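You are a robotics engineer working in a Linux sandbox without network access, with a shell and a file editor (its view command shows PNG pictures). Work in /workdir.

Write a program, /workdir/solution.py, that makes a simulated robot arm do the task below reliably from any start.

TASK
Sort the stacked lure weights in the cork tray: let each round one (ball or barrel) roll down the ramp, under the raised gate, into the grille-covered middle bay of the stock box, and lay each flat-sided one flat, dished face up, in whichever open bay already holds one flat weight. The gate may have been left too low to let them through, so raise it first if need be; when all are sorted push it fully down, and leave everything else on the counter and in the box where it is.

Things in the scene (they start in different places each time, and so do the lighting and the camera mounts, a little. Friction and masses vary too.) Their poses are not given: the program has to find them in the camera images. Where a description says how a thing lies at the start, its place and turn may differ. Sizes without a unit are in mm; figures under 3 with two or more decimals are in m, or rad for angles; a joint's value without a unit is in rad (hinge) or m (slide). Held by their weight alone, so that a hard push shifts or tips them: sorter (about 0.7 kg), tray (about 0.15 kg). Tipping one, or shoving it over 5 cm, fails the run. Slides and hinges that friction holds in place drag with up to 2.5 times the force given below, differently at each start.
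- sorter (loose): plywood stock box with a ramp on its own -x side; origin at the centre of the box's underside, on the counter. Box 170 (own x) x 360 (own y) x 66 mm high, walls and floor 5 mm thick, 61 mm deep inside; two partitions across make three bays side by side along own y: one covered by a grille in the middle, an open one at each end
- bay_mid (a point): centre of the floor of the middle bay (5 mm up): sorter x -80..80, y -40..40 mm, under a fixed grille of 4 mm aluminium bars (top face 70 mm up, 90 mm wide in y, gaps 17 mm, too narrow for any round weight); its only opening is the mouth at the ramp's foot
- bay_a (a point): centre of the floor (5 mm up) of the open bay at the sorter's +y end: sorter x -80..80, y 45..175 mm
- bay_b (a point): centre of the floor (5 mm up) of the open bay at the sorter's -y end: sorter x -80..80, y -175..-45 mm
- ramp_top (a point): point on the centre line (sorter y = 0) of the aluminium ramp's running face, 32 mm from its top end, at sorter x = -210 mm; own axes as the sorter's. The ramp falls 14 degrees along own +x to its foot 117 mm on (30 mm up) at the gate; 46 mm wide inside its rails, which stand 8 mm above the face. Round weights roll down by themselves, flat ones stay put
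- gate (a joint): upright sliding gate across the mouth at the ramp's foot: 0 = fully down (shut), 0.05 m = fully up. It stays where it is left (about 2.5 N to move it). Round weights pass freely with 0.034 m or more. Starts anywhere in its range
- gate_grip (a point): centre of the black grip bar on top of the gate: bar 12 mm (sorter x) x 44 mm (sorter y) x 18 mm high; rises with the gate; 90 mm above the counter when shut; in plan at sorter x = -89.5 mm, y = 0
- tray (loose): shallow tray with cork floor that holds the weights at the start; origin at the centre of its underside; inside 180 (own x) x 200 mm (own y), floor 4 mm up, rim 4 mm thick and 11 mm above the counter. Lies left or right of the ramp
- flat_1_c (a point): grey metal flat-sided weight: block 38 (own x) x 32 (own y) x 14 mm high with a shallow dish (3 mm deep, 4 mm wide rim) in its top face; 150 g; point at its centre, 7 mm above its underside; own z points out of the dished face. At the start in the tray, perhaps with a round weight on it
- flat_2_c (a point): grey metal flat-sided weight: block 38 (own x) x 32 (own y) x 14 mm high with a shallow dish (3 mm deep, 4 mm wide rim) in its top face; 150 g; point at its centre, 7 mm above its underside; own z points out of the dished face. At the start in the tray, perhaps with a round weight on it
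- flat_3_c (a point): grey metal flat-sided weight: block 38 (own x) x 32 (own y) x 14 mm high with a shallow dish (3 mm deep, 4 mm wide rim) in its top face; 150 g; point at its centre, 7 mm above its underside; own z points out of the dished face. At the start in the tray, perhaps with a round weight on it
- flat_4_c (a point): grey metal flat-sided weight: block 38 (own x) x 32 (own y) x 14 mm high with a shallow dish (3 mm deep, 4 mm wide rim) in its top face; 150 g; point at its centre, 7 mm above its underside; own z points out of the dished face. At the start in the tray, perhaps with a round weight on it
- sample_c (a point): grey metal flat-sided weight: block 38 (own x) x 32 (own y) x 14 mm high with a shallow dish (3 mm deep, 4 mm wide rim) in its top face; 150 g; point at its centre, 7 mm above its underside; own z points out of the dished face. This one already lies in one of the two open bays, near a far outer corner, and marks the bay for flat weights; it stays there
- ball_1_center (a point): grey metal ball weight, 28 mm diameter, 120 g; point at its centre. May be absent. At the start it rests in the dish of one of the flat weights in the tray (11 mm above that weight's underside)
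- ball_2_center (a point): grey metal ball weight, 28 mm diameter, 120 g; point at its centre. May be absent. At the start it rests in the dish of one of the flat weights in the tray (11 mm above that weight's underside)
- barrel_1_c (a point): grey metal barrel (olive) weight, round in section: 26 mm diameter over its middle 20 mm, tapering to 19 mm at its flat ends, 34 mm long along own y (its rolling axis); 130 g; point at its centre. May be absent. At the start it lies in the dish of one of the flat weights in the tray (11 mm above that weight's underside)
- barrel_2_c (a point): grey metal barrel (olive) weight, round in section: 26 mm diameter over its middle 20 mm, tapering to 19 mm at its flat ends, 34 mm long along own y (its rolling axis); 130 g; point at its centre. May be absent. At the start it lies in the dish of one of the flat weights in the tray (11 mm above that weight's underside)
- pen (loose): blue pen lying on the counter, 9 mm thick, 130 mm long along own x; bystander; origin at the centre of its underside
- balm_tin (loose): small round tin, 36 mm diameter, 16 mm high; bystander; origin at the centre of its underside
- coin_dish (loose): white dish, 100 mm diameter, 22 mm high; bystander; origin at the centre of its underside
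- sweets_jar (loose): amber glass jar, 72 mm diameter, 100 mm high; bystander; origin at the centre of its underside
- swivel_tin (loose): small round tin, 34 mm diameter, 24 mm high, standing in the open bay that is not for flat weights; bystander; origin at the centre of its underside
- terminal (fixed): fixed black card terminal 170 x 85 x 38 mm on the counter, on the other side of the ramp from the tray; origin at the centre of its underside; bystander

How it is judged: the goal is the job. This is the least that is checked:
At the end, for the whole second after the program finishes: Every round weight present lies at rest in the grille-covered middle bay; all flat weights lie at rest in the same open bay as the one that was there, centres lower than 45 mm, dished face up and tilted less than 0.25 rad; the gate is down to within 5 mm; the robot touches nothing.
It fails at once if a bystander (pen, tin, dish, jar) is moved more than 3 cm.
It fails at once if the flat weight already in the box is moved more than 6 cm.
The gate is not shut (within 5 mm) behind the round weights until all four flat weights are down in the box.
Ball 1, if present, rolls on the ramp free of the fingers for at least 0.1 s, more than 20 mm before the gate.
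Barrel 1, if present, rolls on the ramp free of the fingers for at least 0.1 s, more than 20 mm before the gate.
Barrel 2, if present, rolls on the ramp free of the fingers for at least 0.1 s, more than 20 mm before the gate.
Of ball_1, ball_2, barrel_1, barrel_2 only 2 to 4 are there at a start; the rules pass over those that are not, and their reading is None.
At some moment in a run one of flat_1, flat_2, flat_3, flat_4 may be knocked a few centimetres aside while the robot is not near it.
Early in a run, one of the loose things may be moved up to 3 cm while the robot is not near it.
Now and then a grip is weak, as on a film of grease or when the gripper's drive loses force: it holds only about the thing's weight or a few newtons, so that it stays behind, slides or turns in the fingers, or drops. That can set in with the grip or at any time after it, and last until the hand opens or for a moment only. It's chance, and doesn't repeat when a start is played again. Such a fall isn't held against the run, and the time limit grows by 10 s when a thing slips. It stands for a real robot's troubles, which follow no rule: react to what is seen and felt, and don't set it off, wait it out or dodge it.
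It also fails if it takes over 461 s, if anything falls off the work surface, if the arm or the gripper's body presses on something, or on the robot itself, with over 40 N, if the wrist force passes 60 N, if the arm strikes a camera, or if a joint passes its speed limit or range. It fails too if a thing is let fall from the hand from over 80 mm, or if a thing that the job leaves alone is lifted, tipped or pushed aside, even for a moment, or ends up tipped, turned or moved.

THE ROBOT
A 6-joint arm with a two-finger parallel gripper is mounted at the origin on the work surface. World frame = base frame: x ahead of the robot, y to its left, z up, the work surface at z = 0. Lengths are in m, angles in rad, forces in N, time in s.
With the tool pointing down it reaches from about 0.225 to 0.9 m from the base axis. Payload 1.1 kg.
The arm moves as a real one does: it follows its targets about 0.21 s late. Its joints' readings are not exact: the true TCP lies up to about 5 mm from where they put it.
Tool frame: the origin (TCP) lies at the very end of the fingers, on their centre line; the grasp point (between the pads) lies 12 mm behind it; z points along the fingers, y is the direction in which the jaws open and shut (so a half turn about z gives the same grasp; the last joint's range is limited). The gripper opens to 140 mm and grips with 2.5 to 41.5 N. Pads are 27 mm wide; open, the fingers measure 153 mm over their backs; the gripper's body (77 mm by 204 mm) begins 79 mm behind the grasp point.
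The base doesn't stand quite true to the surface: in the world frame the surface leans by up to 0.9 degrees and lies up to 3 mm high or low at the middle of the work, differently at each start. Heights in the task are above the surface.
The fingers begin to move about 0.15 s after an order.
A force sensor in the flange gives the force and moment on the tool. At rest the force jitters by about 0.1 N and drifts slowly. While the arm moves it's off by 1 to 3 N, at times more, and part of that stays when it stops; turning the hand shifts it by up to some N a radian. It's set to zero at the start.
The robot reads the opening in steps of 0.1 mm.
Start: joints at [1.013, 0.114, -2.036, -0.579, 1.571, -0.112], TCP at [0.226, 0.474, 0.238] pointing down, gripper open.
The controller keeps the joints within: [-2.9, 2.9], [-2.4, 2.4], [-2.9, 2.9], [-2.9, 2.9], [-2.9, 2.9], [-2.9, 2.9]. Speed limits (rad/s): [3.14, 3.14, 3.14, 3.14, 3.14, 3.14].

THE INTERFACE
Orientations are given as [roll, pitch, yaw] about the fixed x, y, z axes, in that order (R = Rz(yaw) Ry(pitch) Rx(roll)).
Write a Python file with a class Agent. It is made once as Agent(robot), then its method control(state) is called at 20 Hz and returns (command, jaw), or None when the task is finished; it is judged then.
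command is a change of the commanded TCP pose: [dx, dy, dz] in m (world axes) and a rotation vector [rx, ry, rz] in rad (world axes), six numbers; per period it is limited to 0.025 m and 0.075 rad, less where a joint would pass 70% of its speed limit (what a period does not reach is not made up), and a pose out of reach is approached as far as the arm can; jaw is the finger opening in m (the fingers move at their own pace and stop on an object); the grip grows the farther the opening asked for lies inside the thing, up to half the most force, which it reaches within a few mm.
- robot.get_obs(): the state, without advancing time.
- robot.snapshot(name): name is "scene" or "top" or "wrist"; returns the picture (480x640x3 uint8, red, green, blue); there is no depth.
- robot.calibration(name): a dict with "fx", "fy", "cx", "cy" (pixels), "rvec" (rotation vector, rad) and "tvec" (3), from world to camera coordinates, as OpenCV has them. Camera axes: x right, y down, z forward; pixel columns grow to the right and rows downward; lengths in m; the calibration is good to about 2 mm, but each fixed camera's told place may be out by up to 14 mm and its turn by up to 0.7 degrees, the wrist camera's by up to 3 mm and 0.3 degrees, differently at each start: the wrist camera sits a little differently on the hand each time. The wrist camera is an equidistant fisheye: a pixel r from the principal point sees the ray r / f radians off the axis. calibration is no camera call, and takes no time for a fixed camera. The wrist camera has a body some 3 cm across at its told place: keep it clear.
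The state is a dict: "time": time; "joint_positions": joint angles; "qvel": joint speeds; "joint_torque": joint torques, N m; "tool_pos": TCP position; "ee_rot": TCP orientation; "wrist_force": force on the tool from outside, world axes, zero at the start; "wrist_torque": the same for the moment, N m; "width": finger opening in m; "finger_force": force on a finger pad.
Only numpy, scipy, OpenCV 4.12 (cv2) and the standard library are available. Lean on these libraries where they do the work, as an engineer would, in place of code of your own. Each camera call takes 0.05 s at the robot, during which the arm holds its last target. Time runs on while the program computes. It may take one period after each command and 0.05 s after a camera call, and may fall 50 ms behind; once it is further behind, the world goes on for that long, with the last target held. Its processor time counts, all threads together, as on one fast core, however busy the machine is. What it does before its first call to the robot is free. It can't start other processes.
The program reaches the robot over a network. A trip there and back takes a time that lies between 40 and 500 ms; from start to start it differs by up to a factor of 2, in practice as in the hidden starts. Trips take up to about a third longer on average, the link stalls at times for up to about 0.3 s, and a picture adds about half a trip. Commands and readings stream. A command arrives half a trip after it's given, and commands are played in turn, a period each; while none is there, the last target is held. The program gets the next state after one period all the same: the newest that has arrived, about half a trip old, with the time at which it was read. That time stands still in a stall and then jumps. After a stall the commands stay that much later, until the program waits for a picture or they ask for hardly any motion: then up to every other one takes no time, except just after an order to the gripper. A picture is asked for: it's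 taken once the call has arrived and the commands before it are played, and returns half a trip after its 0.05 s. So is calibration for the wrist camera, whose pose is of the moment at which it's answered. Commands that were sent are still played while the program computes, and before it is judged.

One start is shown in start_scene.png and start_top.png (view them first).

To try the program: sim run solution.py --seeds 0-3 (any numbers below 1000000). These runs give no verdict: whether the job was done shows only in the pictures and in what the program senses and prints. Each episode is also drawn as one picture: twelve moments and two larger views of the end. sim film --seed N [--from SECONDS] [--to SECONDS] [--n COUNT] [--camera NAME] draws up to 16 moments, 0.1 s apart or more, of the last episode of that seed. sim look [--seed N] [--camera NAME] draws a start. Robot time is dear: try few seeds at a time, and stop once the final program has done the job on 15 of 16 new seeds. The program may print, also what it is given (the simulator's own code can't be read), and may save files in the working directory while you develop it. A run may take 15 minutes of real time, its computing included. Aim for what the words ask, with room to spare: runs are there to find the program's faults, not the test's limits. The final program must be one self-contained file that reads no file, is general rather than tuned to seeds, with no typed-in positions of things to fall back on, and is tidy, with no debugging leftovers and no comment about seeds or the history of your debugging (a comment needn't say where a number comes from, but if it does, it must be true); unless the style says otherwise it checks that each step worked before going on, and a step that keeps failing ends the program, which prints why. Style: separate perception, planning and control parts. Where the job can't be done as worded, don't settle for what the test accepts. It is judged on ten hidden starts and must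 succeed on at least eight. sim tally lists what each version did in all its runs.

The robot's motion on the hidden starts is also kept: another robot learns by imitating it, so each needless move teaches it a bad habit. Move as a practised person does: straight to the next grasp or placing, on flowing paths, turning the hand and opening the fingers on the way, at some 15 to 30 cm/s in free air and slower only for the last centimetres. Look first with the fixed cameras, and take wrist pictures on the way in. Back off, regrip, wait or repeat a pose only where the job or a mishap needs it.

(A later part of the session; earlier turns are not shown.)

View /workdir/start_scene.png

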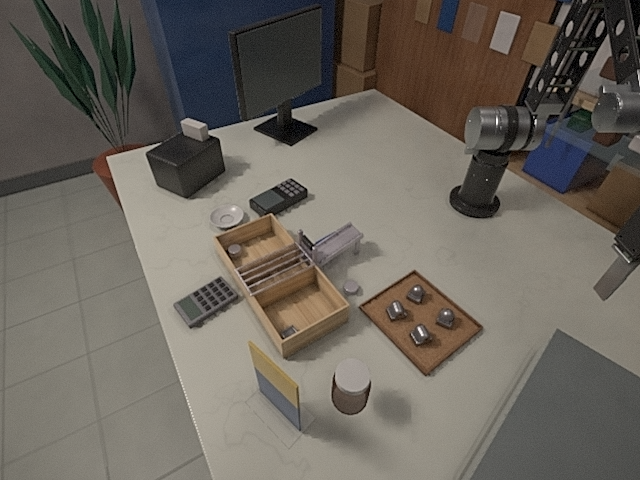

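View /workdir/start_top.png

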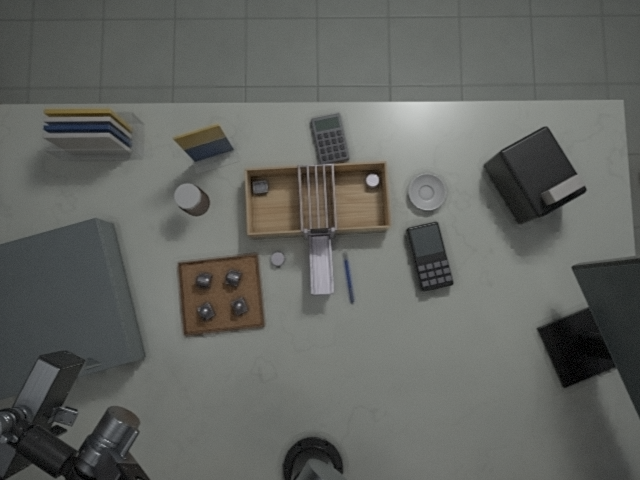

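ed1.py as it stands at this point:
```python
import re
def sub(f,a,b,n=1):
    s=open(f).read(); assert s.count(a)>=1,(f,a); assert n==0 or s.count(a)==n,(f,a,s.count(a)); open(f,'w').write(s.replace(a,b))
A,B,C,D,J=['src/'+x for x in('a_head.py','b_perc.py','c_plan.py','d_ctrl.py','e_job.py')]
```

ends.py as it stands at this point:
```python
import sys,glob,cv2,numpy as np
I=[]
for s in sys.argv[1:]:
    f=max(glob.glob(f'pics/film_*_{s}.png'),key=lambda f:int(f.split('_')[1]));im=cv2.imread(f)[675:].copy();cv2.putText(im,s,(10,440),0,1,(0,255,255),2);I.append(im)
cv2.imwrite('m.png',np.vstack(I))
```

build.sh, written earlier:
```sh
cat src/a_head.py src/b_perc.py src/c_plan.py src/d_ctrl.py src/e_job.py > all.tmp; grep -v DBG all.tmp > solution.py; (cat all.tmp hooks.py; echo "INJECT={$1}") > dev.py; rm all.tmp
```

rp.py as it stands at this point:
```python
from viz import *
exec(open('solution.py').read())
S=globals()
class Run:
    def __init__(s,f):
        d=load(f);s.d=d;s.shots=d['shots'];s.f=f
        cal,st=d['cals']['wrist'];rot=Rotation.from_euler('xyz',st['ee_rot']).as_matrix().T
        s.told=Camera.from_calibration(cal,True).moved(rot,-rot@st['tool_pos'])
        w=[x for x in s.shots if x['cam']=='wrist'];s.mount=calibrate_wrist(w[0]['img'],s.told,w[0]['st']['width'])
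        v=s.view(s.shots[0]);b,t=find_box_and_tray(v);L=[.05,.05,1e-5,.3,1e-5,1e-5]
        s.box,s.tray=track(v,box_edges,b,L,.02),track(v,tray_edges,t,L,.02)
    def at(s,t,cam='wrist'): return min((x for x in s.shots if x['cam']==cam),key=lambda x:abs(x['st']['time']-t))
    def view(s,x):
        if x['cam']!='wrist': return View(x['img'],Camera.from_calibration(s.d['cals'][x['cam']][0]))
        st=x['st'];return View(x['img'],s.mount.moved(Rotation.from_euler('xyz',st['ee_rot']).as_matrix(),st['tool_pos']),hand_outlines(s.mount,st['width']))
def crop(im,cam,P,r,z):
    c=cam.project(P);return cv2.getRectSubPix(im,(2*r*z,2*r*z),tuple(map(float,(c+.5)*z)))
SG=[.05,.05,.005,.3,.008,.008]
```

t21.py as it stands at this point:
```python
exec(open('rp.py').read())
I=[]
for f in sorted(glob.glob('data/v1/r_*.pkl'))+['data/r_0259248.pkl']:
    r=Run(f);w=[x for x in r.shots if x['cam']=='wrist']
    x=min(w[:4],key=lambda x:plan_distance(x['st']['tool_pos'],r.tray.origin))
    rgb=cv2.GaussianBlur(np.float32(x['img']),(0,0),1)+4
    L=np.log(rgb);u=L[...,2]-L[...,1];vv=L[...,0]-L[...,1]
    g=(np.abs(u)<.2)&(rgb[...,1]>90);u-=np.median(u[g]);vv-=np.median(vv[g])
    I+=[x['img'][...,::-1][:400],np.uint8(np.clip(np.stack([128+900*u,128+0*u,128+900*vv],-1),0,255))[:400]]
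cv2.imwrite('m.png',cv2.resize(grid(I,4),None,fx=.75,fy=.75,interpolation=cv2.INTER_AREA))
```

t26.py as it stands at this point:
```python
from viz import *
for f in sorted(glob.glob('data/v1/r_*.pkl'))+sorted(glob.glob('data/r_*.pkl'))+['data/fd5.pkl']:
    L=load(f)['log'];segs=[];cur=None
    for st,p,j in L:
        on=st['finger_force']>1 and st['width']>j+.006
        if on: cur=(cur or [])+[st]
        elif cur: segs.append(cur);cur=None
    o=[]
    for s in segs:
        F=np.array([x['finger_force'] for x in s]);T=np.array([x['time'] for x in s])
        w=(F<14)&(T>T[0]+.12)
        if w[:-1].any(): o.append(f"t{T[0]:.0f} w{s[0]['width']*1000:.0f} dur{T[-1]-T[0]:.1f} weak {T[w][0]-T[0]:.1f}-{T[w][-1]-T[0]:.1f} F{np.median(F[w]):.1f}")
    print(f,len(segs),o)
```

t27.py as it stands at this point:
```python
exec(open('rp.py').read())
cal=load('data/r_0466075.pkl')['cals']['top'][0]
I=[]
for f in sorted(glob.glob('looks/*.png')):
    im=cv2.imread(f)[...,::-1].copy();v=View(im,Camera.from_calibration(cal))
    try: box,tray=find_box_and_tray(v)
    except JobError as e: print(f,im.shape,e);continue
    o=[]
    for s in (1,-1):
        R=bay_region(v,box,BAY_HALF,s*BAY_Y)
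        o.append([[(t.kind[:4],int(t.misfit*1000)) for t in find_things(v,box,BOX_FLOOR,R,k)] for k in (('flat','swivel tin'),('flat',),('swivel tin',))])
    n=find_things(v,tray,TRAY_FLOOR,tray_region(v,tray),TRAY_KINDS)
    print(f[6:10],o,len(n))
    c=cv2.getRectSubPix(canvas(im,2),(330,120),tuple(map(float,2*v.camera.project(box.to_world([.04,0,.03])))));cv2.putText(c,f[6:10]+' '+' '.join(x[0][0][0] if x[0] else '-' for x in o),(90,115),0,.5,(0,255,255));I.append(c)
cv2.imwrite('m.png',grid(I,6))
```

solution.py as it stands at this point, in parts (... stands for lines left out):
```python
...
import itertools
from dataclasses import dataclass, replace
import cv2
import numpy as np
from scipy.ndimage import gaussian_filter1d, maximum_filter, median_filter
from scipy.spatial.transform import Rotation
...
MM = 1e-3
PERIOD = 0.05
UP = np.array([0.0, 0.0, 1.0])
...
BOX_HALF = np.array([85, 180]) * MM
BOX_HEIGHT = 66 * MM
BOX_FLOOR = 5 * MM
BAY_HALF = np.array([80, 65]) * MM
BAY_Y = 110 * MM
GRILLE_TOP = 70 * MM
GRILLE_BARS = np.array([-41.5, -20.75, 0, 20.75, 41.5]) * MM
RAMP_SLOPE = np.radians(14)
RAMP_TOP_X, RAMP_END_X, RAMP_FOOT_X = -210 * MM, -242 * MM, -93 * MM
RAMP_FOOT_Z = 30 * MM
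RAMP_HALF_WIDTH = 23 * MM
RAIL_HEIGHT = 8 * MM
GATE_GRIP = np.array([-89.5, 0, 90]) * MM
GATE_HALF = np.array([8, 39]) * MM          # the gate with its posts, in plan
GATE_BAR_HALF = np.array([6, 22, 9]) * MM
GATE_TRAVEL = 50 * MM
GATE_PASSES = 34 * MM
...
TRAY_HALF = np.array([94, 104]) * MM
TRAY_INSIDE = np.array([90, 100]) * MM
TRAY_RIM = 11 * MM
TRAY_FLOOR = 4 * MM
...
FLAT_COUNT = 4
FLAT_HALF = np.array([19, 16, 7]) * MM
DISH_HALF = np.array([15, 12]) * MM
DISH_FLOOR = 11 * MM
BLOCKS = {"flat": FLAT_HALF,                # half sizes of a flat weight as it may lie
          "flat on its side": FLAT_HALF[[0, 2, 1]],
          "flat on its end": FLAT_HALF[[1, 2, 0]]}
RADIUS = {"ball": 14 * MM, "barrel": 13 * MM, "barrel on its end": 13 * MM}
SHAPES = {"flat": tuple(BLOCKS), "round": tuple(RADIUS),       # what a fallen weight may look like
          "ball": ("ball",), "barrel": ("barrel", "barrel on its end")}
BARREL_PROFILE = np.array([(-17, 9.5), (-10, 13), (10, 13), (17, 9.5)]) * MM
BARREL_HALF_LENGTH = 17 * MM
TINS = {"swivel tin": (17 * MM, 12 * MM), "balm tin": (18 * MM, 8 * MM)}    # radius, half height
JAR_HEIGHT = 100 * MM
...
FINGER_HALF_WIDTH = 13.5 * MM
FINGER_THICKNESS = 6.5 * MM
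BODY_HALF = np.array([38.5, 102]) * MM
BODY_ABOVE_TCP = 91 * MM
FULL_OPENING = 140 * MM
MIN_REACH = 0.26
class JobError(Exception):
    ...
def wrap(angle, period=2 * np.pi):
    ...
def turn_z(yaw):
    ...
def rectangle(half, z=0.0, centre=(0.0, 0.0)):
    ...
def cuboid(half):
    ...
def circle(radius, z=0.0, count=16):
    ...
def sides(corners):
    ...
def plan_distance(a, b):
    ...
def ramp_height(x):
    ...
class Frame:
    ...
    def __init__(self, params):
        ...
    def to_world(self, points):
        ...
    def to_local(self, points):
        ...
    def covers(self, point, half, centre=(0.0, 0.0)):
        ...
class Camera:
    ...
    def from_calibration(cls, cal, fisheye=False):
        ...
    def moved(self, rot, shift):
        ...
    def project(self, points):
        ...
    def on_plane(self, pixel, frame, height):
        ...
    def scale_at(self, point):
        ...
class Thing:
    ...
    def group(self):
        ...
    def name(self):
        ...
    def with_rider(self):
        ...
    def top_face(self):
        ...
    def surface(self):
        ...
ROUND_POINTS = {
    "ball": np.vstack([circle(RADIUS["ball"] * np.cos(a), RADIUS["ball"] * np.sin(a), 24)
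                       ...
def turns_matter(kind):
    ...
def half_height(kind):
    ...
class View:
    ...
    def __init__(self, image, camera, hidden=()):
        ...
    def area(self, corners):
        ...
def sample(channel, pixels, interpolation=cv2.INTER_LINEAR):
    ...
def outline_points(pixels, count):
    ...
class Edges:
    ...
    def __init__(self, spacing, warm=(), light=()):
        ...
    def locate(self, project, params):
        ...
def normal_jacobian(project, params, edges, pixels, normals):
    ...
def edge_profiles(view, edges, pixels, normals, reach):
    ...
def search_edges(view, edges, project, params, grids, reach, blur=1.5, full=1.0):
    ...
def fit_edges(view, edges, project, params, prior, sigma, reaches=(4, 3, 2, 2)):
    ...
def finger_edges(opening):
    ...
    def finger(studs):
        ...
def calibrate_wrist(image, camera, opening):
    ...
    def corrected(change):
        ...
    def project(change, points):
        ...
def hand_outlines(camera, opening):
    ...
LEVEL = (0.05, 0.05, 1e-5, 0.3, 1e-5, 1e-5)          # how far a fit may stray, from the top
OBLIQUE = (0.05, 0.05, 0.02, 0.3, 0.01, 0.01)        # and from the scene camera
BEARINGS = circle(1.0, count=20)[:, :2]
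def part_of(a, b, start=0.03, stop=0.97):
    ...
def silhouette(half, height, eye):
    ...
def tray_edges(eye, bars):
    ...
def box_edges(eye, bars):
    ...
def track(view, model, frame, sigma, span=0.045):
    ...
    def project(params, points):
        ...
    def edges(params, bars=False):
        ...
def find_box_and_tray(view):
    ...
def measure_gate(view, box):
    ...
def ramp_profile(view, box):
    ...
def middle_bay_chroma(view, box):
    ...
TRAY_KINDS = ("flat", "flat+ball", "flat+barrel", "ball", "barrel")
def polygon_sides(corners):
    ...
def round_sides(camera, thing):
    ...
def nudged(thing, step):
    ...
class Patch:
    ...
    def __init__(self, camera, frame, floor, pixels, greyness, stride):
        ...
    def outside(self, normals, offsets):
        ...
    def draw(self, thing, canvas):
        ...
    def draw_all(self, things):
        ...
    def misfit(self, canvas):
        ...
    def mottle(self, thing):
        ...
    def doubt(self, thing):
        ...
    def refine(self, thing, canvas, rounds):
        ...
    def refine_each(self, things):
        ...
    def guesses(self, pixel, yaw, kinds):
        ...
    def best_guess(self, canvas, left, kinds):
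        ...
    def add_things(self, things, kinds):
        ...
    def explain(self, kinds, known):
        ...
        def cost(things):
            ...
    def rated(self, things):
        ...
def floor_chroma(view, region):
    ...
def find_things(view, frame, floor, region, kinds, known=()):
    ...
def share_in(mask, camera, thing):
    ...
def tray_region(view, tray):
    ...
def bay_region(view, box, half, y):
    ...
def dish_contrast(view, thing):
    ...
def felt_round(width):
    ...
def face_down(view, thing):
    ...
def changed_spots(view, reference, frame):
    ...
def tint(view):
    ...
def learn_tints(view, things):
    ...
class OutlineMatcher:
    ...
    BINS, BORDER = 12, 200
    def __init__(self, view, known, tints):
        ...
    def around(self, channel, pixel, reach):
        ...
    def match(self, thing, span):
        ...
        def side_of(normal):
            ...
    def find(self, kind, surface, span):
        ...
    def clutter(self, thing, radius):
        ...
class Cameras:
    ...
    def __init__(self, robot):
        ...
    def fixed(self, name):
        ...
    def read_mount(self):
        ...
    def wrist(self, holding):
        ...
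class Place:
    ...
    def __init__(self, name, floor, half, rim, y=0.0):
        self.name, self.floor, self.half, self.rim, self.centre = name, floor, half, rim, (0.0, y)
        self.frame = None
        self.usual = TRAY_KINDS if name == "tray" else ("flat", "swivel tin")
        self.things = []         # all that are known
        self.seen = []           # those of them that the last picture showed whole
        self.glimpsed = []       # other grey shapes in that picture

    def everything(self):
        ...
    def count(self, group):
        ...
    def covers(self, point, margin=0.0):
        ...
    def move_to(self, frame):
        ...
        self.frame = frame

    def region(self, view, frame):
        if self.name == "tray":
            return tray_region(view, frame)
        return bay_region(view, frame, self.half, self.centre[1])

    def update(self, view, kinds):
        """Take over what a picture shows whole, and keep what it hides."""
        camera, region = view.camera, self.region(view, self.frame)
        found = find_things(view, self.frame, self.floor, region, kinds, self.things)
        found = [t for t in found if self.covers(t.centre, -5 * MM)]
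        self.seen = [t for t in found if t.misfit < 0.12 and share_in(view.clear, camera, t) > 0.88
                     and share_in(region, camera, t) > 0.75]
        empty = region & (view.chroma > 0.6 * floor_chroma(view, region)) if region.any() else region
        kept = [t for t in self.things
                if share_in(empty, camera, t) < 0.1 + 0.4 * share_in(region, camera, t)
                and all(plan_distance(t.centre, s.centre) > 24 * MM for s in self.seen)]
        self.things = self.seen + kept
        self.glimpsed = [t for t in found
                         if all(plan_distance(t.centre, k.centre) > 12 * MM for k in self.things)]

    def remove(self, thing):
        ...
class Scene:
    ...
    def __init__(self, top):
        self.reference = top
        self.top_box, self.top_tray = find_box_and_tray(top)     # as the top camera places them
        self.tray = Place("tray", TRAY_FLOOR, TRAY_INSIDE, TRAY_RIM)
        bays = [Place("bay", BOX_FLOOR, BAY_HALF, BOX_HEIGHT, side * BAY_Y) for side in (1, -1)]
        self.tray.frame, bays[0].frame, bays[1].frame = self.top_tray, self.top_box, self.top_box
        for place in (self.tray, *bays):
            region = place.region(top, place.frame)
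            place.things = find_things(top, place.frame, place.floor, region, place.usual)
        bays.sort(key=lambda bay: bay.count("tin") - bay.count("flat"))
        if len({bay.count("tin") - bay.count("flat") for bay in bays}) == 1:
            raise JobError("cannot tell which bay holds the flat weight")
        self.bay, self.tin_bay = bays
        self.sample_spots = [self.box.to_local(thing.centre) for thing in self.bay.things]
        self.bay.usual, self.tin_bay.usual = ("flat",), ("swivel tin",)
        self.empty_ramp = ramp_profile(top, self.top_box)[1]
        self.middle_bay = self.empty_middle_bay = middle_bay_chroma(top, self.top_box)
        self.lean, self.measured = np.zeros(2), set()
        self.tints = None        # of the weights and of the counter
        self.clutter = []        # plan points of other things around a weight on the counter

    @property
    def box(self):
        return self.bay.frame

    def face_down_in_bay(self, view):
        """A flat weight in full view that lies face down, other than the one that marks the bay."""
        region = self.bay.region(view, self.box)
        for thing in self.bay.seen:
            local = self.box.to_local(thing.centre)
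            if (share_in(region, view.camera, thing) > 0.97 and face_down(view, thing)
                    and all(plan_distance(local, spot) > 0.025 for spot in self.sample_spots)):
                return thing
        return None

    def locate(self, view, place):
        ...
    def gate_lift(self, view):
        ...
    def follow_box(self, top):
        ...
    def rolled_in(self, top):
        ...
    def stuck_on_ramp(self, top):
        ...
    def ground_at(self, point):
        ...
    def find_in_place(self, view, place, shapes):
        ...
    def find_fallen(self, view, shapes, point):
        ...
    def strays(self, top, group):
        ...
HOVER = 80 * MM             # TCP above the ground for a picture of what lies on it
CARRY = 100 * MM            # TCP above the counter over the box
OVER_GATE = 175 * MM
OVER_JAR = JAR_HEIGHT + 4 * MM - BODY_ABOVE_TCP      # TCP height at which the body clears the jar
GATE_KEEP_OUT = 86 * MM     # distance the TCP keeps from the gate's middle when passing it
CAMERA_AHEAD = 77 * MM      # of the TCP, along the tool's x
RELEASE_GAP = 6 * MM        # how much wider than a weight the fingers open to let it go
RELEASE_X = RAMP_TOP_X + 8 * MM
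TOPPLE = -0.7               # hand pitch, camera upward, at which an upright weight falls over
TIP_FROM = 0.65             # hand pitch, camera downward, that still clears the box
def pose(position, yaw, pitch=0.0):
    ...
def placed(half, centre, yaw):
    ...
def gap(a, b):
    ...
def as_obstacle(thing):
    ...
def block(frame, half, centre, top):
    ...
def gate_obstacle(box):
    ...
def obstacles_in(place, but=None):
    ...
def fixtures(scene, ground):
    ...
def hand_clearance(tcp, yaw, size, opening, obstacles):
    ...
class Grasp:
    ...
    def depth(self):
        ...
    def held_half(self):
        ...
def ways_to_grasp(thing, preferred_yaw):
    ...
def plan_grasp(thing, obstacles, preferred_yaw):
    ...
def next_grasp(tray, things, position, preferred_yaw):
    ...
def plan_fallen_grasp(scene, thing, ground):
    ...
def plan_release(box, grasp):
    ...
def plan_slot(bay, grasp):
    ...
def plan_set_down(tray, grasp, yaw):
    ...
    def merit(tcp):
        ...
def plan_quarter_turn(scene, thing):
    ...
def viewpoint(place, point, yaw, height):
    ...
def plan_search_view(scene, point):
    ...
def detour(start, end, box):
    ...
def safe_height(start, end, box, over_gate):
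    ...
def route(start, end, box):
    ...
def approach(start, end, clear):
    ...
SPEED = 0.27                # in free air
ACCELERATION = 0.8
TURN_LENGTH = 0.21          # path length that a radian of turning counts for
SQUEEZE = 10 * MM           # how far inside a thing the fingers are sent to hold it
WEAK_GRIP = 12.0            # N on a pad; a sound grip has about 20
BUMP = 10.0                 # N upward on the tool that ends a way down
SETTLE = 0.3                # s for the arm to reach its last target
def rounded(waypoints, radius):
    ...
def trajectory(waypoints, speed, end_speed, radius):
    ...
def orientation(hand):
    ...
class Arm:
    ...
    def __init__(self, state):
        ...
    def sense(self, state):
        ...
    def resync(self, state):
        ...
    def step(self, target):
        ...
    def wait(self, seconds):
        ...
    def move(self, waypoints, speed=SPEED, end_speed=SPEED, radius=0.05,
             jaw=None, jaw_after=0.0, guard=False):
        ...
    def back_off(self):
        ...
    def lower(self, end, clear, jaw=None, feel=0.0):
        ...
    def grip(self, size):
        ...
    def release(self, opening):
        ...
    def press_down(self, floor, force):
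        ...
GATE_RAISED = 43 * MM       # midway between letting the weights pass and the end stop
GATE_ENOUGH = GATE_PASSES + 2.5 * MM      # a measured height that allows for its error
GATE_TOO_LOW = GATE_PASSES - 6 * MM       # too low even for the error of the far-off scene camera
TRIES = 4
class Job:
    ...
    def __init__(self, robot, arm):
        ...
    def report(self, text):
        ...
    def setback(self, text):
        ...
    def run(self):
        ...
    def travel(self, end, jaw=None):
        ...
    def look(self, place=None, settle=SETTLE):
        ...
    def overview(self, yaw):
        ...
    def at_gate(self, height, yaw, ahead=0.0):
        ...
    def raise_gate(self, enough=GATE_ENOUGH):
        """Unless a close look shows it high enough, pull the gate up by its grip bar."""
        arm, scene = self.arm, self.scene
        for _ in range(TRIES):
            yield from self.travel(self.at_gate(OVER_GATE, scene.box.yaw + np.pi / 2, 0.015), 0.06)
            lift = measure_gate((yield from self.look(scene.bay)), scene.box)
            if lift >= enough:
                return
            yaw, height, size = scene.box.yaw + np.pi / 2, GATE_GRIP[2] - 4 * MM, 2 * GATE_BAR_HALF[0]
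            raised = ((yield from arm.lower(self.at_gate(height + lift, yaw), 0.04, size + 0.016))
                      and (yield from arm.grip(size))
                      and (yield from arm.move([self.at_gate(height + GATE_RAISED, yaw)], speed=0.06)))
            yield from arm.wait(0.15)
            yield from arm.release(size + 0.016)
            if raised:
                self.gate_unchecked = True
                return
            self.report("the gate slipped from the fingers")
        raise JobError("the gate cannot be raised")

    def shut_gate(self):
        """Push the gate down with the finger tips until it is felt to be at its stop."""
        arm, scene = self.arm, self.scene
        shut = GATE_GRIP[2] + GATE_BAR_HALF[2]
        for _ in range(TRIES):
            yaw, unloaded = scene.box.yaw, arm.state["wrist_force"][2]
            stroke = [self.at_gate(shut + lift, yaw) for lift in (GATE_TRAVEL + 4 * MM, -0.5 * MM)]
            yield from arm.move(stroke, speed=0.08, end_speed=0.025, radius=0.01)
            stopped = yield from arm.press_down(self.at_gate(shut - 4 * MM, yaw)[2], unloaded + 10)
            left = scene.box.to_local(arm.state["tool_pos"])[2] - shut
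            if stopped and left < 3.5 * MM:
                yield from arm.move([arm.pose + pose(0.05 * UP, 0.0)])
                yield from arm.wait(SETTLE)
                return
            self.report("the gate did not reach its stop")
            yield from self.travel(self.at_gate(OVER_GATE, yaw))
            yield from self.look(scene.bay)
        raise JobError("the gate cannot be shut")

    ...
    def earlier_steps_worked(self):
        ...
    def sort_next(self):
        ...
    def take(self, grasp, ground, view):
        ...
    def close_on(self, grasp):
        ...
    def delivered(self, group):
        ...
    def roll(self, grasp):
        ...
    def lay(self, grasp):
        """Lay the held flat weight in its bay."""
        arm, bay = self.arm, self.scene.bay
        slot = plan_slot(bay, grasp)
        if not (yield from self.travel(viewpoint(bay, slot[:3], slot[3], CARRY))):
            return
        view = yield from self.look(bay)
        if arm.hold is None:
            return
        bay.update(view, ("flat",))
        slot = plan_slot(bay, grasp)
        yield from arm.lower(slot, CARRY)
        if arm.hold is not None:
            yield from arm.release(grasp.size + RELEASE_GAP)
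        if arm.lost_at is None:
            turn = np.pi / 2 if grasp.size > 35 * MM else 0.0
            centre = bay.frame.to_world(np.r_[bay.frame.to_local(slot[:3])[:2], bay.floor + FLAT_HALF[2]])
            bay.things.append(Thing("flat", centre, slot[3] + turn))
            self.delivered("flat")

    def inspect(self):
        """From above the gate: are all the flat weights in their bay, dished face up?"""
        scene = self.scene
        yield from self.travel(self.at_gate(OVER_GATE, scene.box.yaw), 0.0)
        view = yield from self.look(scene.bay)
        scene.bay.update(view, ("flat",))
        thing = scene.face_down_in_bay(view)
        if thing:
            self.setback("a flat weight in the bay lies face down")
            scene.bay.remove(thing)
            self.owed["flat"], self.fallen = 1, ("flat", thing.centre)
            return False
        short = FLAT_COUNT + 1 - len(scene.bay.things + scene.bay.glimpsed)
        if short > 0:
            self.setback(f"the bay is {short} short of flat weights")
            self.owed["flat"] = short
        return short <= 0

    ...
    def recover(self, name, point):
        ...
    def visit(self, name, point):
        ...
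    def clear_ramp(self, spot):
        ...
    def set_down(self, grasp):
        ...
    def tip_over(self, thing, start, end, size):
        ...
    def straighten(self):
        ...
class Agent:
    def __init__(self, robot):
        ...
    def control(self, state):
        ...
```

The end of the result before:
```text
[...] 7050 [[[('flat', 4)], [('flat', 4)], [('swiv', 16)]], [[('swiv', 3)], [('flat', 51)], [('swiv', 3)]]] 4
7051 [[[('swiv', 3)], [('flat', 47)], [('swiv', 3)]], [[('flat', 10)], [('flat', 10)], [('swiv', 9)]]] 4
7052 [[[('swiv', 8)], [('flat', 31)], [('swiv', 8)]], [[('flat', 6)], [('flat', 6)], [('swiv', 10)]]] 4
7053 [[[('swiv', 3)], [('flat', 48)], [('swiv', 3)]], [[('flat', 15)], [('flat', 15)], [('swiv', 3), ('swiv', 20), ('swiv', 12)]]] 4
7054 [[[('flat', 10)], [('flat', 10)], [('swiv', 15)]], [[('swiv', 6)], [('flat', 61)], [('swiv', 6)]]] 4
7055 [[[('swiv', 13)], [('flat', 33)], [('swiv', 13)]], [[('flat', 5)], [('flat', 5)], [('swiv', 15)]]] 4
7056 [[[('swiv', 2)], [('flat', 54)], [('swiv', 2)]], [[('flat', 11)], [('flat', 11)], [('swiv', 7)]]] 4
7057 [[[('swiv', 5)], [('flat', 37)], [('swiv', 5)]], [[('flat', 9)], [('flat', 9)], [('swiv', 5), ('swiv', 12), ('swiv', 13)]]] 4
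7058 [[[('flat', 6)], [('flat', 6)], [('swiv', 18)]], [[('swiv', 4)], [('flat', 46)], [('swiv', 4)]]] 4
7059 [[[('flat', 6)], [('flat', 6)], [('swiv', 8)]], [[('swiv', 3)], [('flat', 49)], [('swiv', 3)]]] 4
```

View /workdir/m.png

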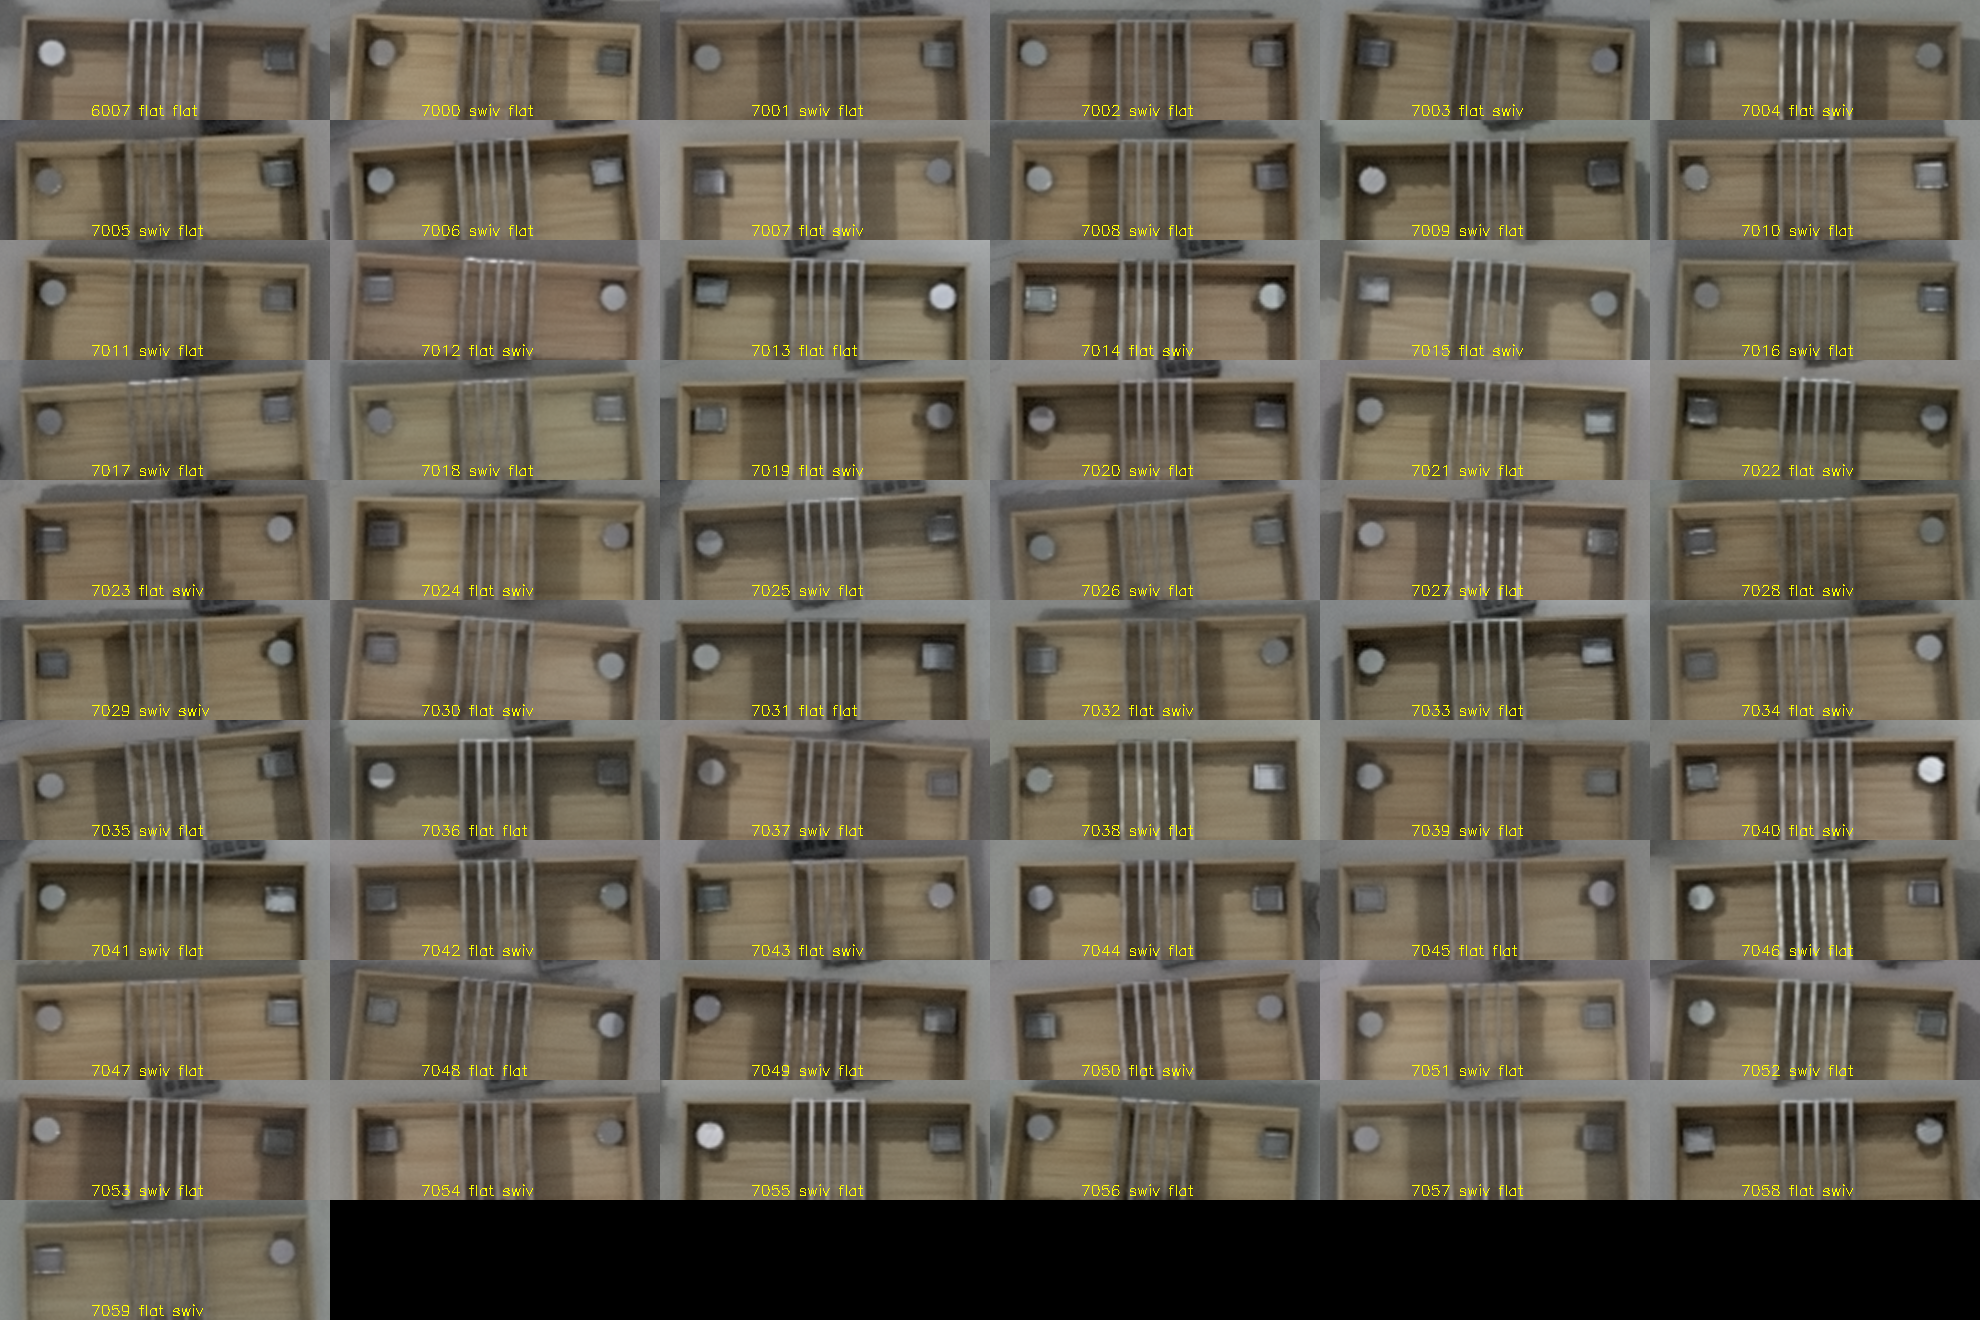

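```bash
cd /workdir && cat > ed15.py <<'E'
from ed1 import *
s=open(B).read()
a=s.index('        bays = [Place("bay"');b=s.index('        self.empty_ramp =')
s=s[:a]+'''        self.bay, self.tin_bay = (Place("bay", BOX_FLOOR, BAY_HALF, BOX_HEIGHT, s * BAY_Y) for s in (1, -1))
        self.tray.frame, self.bay.frame, self.tin_bay.frame = self.top_tray, self.top_box, self.top_box
        self.tray.things = self.tray.find(top, TRAY_KINDS)
        self.sample_spot = None      # of the flat weight that marks its bay, in the box's frame
        self.bay_known = self.choose_bay(top)
        self.bay_confirmed = False   # by the wrist camera
'''+s[b:]
s=s.replace('        self.bay_known = self.choose_bay(top)\n','        self.choose_bay(top)\n')
s=s.replace('''    def face_down_in_bay(self, view):''','''    def choose_bay(self, view):
        """Take the bay whose contents look more like a flat weight; False unless both show."""
        fits = []
        for bay in (self.bay, self.tin_bay):
            region = bay.region(view, bay.frame)
            flats = [t for t in bay.find(view, ("flat",)) if share_in(region, view.camera, t) > 0.9]
            if not flats:
                return False
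            fits.append((min(flats, key=lambda t: t.misfit), bay))
        print("DBG bays", [(round(t.misfit*1000), b.centre[1]) for t, b in fits])
        (sample_weight, self.bay), (_, self.tin_bay) = sorted(fits, key=lambda fit: fit[0].misfit)
        self.bay.usual, self.tin_bay.usual = ("flat",), ("swivel tin",)
        self.bay.things, self.tin_bay.things = [sample_weight], self.tin_bay.find(view, self.tin_bay.usual)
        self.sample_spot = self.box.to_local(sample_weight.centre)
        return True

    def face_down_in_bay(self, view):''')
s=s.replace('        self.choose_bay(top)\n','''        if not self.choose_bay(top):
            raise JobError("the top camera does not show what lies in the open bays")
''')
open(B,'w').write(s)
sub(B,'and all(plan_distance(local, spot) > 0.025 for spot in self.sample_spots)):','and plan_distance(local, self.sample_spot) > 0.025):')
sub(B,'''        self.usual = TRAY_KINDS if name == "tray" else ("flat", "swivel tin")
''','''        self.usual = TRAY_KINDS if name == "tray" else ()       # the kinds that belong here
''')
sub(B,'''    def update(self, view, kinds):''','''    def find(self, view, kinds):
        return find_things(view, self.frame, self.floor, self.region(view, self.frame), kinds)

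    def update(self, view, kinds):''')
sub(J,'''        yield from self.look(scene.bay)
        if arm.hold is not None:
            yield from arm.lower(plan_release''','''        view = yield from self.look(scene.bay)
        if not scene.bay_confirmed and self.owed["flat"] == FLAT_COUNT:
            scene.bay_confirmed = scene.choose_bay(view)
        if arm.hold is not None:
            yield from arm.lower(plan_release''')
E
python3 ed15.py; sh build.sh; python3 -m pyflakes solution.py; cat > t28.py <<'E'
exec(open('rp.py').read().replace("open('solution.py').read()","open('dev.py').read().split('import pickle as _pk')[0]"))
for f in sorted(glob.glob('data/v1/r_*.pkl')+glob.glob('data/r_*.pkl')):
    try:r=Run(f)
    except IndexError: continue
    print(f);sc=Scene(r.view(r.shots[0]));w=[x for x in r.shots if x['cam']=='wrist']
    sc.locate(r.view(w[0]),sc.tray if sc.tray.covers(w[0]['st']['tool_pos'],.05) else sc.bay)
    for x in [x for x in w if x['st']['finger_force']>1 and abs(sc.box.to_local(x['st']['tool_pos'])[1])<.035][:1]:
        v=r.view(x);sc.locate(v,sc.bay);t=time.process_time();print('  ',sc.choose_bay(v),round(time.process_time()-t,2),[(t.kind,(sc.box.to_local(t.centre)*1000).round()) for t in sc.bay.things+sc.tin_bay.things])
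cal=load('data/r_0466075.pkl')['cals']['top'][0];o=''
import io,contextlib
for f in sorted(glob.glob('looks/*.png')):
    with contextlib.redirect_stdout(io.StringIO()): sc=Scene(View(cv2.imread(f)[...,::-1].copy(),Camera.from_calibration(cal)))
    o+='L' if sc.bay.centre[1]>0 else 'R'
print([o[k:k+6] for k in range(0,61,6)])
E
python3 t28.py
```

```text
data/r_0000302.pkl
DBG bays [(52, 0.11), (13, -0.11)]
   False 0.07 [('flat', array([  49., -151.,   12.])), ('swivel tin', array([ 43., 150.,  17.]))]
data/r_0053555.pkl
DBG bays [(74, 0.11), (18, -0.11)]
   False 0.06 [('flat', array([  45., -150.,   12.])), ('swivel tin', array([ 45., 147.,  17.]))]
data/r_0071415.pkl
DBG bays [(7, 0.11), (53, -0.11)]
   False 0.11 [('flat', array([ 50., 149.,  12.])), ('swivel tin', array([  52., -152.,   17.]))]
data/r_0088820.pkl
DBG bays [(5, 0.11), (57, -0.11)]
   False 0.13 [('flat', array([ 43., 147.,  12.])), ('swivel tin', array([  51., -149.,   17.]))]
data/r_0146214.pkl
DBG bays [(70, 0.11), (8, -0.11)]
data/r_0166520.pkl
DBG bays [(6, 0.11), (55, -0.11)]
   False 0.11 [('flat', array([ 45., 148.,  12.])), ('swivel tin', array([  47., -152.,   17.]))]
data/r_0197013.pkl
DBG bays [(8, 0.11), (72, -0.11)]
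   False 0.11 [('flat', array([ 48., 147.,  12.])), ('swivel tin', array([  44., -145.,   17.]))]
data/r_0259248.pkl
DBG bays [(64, 0.11), (8, -0.11)]
   False 0.06 [('flat', array([  52., -149.,   12.])), ('swivel tin', array([ 49., 151.,  17.]))]
data/r_0384963.pkl
DBG bays [(42, 0.11), (10, -0.11)]
   False 0.09 [('flat', array([  51., -149.,   12.])), ('swivel tin', array([ 50., 151.,  17.]))]
data/r_0479422.pkl
DBG bays [(9, 0.11), (79, -0.11)]
   False 0.1 [('flat', array([ 47., 149.,  12.])), ('swivel tin', array([  45., -147.,   17.]))]
data/v1/r_0053555.pkl
DBG bays [(74, 0.11), (18, -0.11)]
   False 0.04 [('flat', array([  45., -150.,   12.])), ('swivel tin', array([ 45., 147.,  17.]))]
data/v1/r_0084051.pkl
DBG bays [(5, 0.11), (61, -0.11)]
   False 0.03 [('flat', array([ 46., 145.,  12.])), ('swivel tin', array([  47., -148.,   17.]))]
data/v1/r_0146214.pkl
DBG bays [(70, 0.11), (8, -0.11)]
   False 0.03 [('flat', array([  42., -147.,   12.])), ('swivel tin', array([ 50., 149.,  17.]))]
data/v1/r_0197013.pkl
DBG bays [(8, 0.11), (72, -0.11)]
   False 0.03 [('flat', array([ 48., 147.,  12.])), ('swivel tin', array([  44., -145.,   17.]))]
data/v1/r_0287147.pkl
DBG bays [(42, 0.11), (11, -0.11)]
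   False 0.04 [('flat', array([  46., -147.,   12.])), ('swivel tin', array([ 45., 151.,  17.]))]
data/v1/r_0478325.pkl
DBG bays [(43, 0.11), (7, -0.11)]
   False 0.03 [('flat', array([  50., -148.,   12.])), ('swivel tin', array([ 46., 152.,  17.]))]
data/v1/r_0479422.pkl
DBG bays [(9, 0.11), (79, -0.11)]
   False 0.03 [('flat', array([ 47., 149.,  12.])), ('swivel tin', array([  45., -147.,   17.]))]
data/v1/r_0598287.pkl
DBG bays [(4, 0.11), (45, -0.11)]
   False 0.02 [('flat', array([ 46., 150.,  12.])), ('swivel tin', array([  49., -149.,   17.]))]
['RRRRLL', 'RRLRRR', 'RLLLLR', 'RRLRRL', 'LLRRRL', 'LLRLRL', 'RRRRRL', 'RLLRLR', 'RLRLRR', 'RLRRRL', 'L']
```

```bash
cd /workdir && cat > ed16.py <<'E'
from ed1 import *
s=open(B).read()
a=s.index('        self.bay, self.tin_bay = (Place');b=s.index('        self.empty_ramp =')
s=s[:a]+'''        bays = [Place("bay", BOX_FLOOR, BAY_HALF, BOX_HEIGHT, side * BAY_Y) for side in (1, -1)]
        self.tray.frame, bays[0].frame, bays[1].frame = self.top_tray, self.top_box, self.top_box
        self.tray.things = self.tray.find(top, TRAY_KINDS)
        for bay in bays:
            bay.things = sorted(bay.find(top, ("flat",)), key=lambda thing: thing.misfit)[:1]
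        if not any(bay.things for bay in bays):
            raise JobError("the top camera shows no flat weight in the open bays")
        self.assign_bays(*sorted(bays, key=lambda bay: bay.things[0].misfit if bay.things else 1.0))
'''+s[b:]
a=s.index('    def choose_bay');b=s.index('    def face_down_in_bay')
s=s[:a]+'''    def assign_bays(self, bay, tin_bay):
        """Settle which open bay holds the flat weight and which the tin."""
        self.bay, self.tin_bay = bay, tin_bay
        for place, kind in ((bay, "flat"), (tin_bay, "swivel tin")):
            place.usual, place.things = (kind,), [replace(thing, kind=kind) for thing in place.things]
        self.sample_spots = [self.box.to_local(thing.centre) for thing in bay.things]

    def shows_tin(self, view):
        """Whether a close picture shows the tin in the bay that was taken for the flat weights'."""
        things = self.bay.find(view, ("flat", "swivel tin"))
        return bool(things) and all(thing.group == "tin" for thing in things)

'''+s[b:]
open(B,'w').write(s)
sub(B,'and plan_distance(local, self.sample_spot) > 0.025):','and all(plan_distance(local, spot) > 0.025 for spot in self.sample_spots)):')
sub(J,'''        view = yield from self.look(scene.bay)
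        if not scene.bay_confirmed and self.owed["flat"] == FLAT_COUNT:
            scene.bay_confirmed = scene.choose_bay(view)
        if arm.hold is not None:
            yield from arm.lower(plan_release''','''        yield from self.look(scene.bay)
        if arm.hold is not None:
            yield from arm.lower(plan_release''')
sub(J,'''        bay.update(view, ("flat",))
        self.report("DBG''','''        if self.owed["flat"] == FLAT_COUNT and self.scene.shows_tin(view):
            self.setback("this bay holds the tin; taking the other")
            self.scene.assign_bays(self.scene.tin_bay, bay)
            return (yield from self.lay(grasp))
        bay.update(view, ("flat",))
        self.report("DBG''')
E
python3 ed16.py; sh build.sh; python3 -m pyflakes solution.py; cat > t28.py <<'E'
exec(open('rp.py').read())
for f in sorted(glob.glob('data/v1/r_*.pkl')+glob.glob('data/r_*.pkl')):
    try:r=Run(f)
    except IndexError: continue
    sc=Scene(r.view(r.shots[0]));w=[x for x in r.shots if x['cam']=='wrist']
    sc.locate(r.view(w[0]),sc.tray if sc.tray.covers(w[0]['st']['tool_pos'],.05) else sc.bay);o=[]
    for x in [x for x in w if x['st']['finger_force']>1 and sc.bay.covers(x['st']['tool_pos'],.01)][:1]:
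        v=r.view(x);v.clear[(v.area(cuboid(np.array([.023,.02,.013]))+x['st']['tool_pos']+[0,0,.004]))>0]=0;sc.locate(v,sc.bay);o.append(sc.shows_tin(v))
        v=r.view(w[-1]);sc.locate(v,sc.bay);sc.assign_bays(sc.tin_bay,sc.bay);o.append(sc.shows_tin(v))
    print(f,o)
cal=load('data/r_0466075.pkl')['cals']['top'][0];o=''
for f in sorted(glob.glob('looks/*.png')):
    sc=Scene(View(cv2.imread(f)[...,::-1].copy(),Camera.from_calibration(cal)))
    o+='L' if sc.bay.centre[1]>0 else 'R'
print([o[k:k+6] for k in range(0,61,6)])
E
python3 t28.py; cat >> dev.py <<'E'
_i=Scene.__init__
def _ii(s,top):
    _i(s,top); print("DBG chose",s.bay.centre); s.assign_bays(s.tin_bay,s.bay)
Scene.__init__=_ii
E
sim run dev.py --seeds 6007 | grep -v "DBG t\|DBG felt"; python3 ends.py 6007
```

View /workdir/m.png

```text
data/r_0000302.pkl [False, True]
data/r_0053555.pkl []
data/r_0071415.pkl [False, True]
data/r_0088820.pkl [False, True]
data/r_0146214.pkl []
data/r_0166520.pkl [False, True]
data/r_0197013.pkl [False, True]
data/r_0259248.pkl [False, True]
data/r_0384963.pkl [False, True]
data/r_0479422.pkl [False, True]
data/v1/r_0053555.pkl [False, True]
data/v1/r_0084051.pkl [False, False]
data/v1/r_0146214.pkl [False, False]
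data/v1/r_0197013.pkl [False, True]
data/v1/r_0287147.pkl [False, False]
data/v1/r_0478325.pkl [False, False]
data/v1/r_0479422.pkl [False, True]
data/v1/r_0598287.pkl [False, False]
['RRRRLL', 'RRLRRR', 'RLLLLR', 'RRLRRL', 'LLRRRL', 'LLRLRL', 'RRRRRL', 'RLLRLR', 'RLRLRR', 'RLRRRL', 'L']
seed 6007: ran (78.35 s, 1.95 s of it while the program computed)
  peaks (forces smoothed over 0.04 s; joint_speed as a share of its limit): {'wrist_N': 15.65, 'joint_speed': 0.28}
  printed:
    DBG chose (0.0, -0.11)
    DBG gate 0.008
    data/r_0466075.pkl
       6.0 s  DBG bay [651.2 -21.7  -7.  -19.7   1.1  12.8] moved [-3.2 -3.7 -7.  -3.1]
    DBG gate 0.008
    DBG gate now 0.04
      37.3 s  this bay holds the tin; taking the other
      39.5 s  DBG bay [  51.5 -146.5] m1
      49.2 s  DBG bay [ 54.2 -80.8] m1 | [  51.5 -146.5] m1
      58.7 s  DBG bay [ 54.2 -80.8] m0 | [  51.5 -146.7] m1 | [ 11.  -78.4] m0
      68.1 s  DBG bay [ 54.3 -80.7] m0 | [  51.5 -146.7] m1 | [ 11.  -78.3] m0 | [-30.3 -78.8] m0
      72.6 s  DBG bay [ 53.6 -81.1] m1 d0.16 | [  51.1 -146.5] m1 d0.36 | [ 11.1 -78.5] m0 d0.34 | [-29.8 -79.1] m1 d0.31 | [  10.7 -126.6] m1 d0.33
      75.7 s  DBG push True 0.8
      76.6 s  sorted, gate shut
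seed 6007 drawn, picture: /workdir/pics/film_72_6007.png
1 run
```

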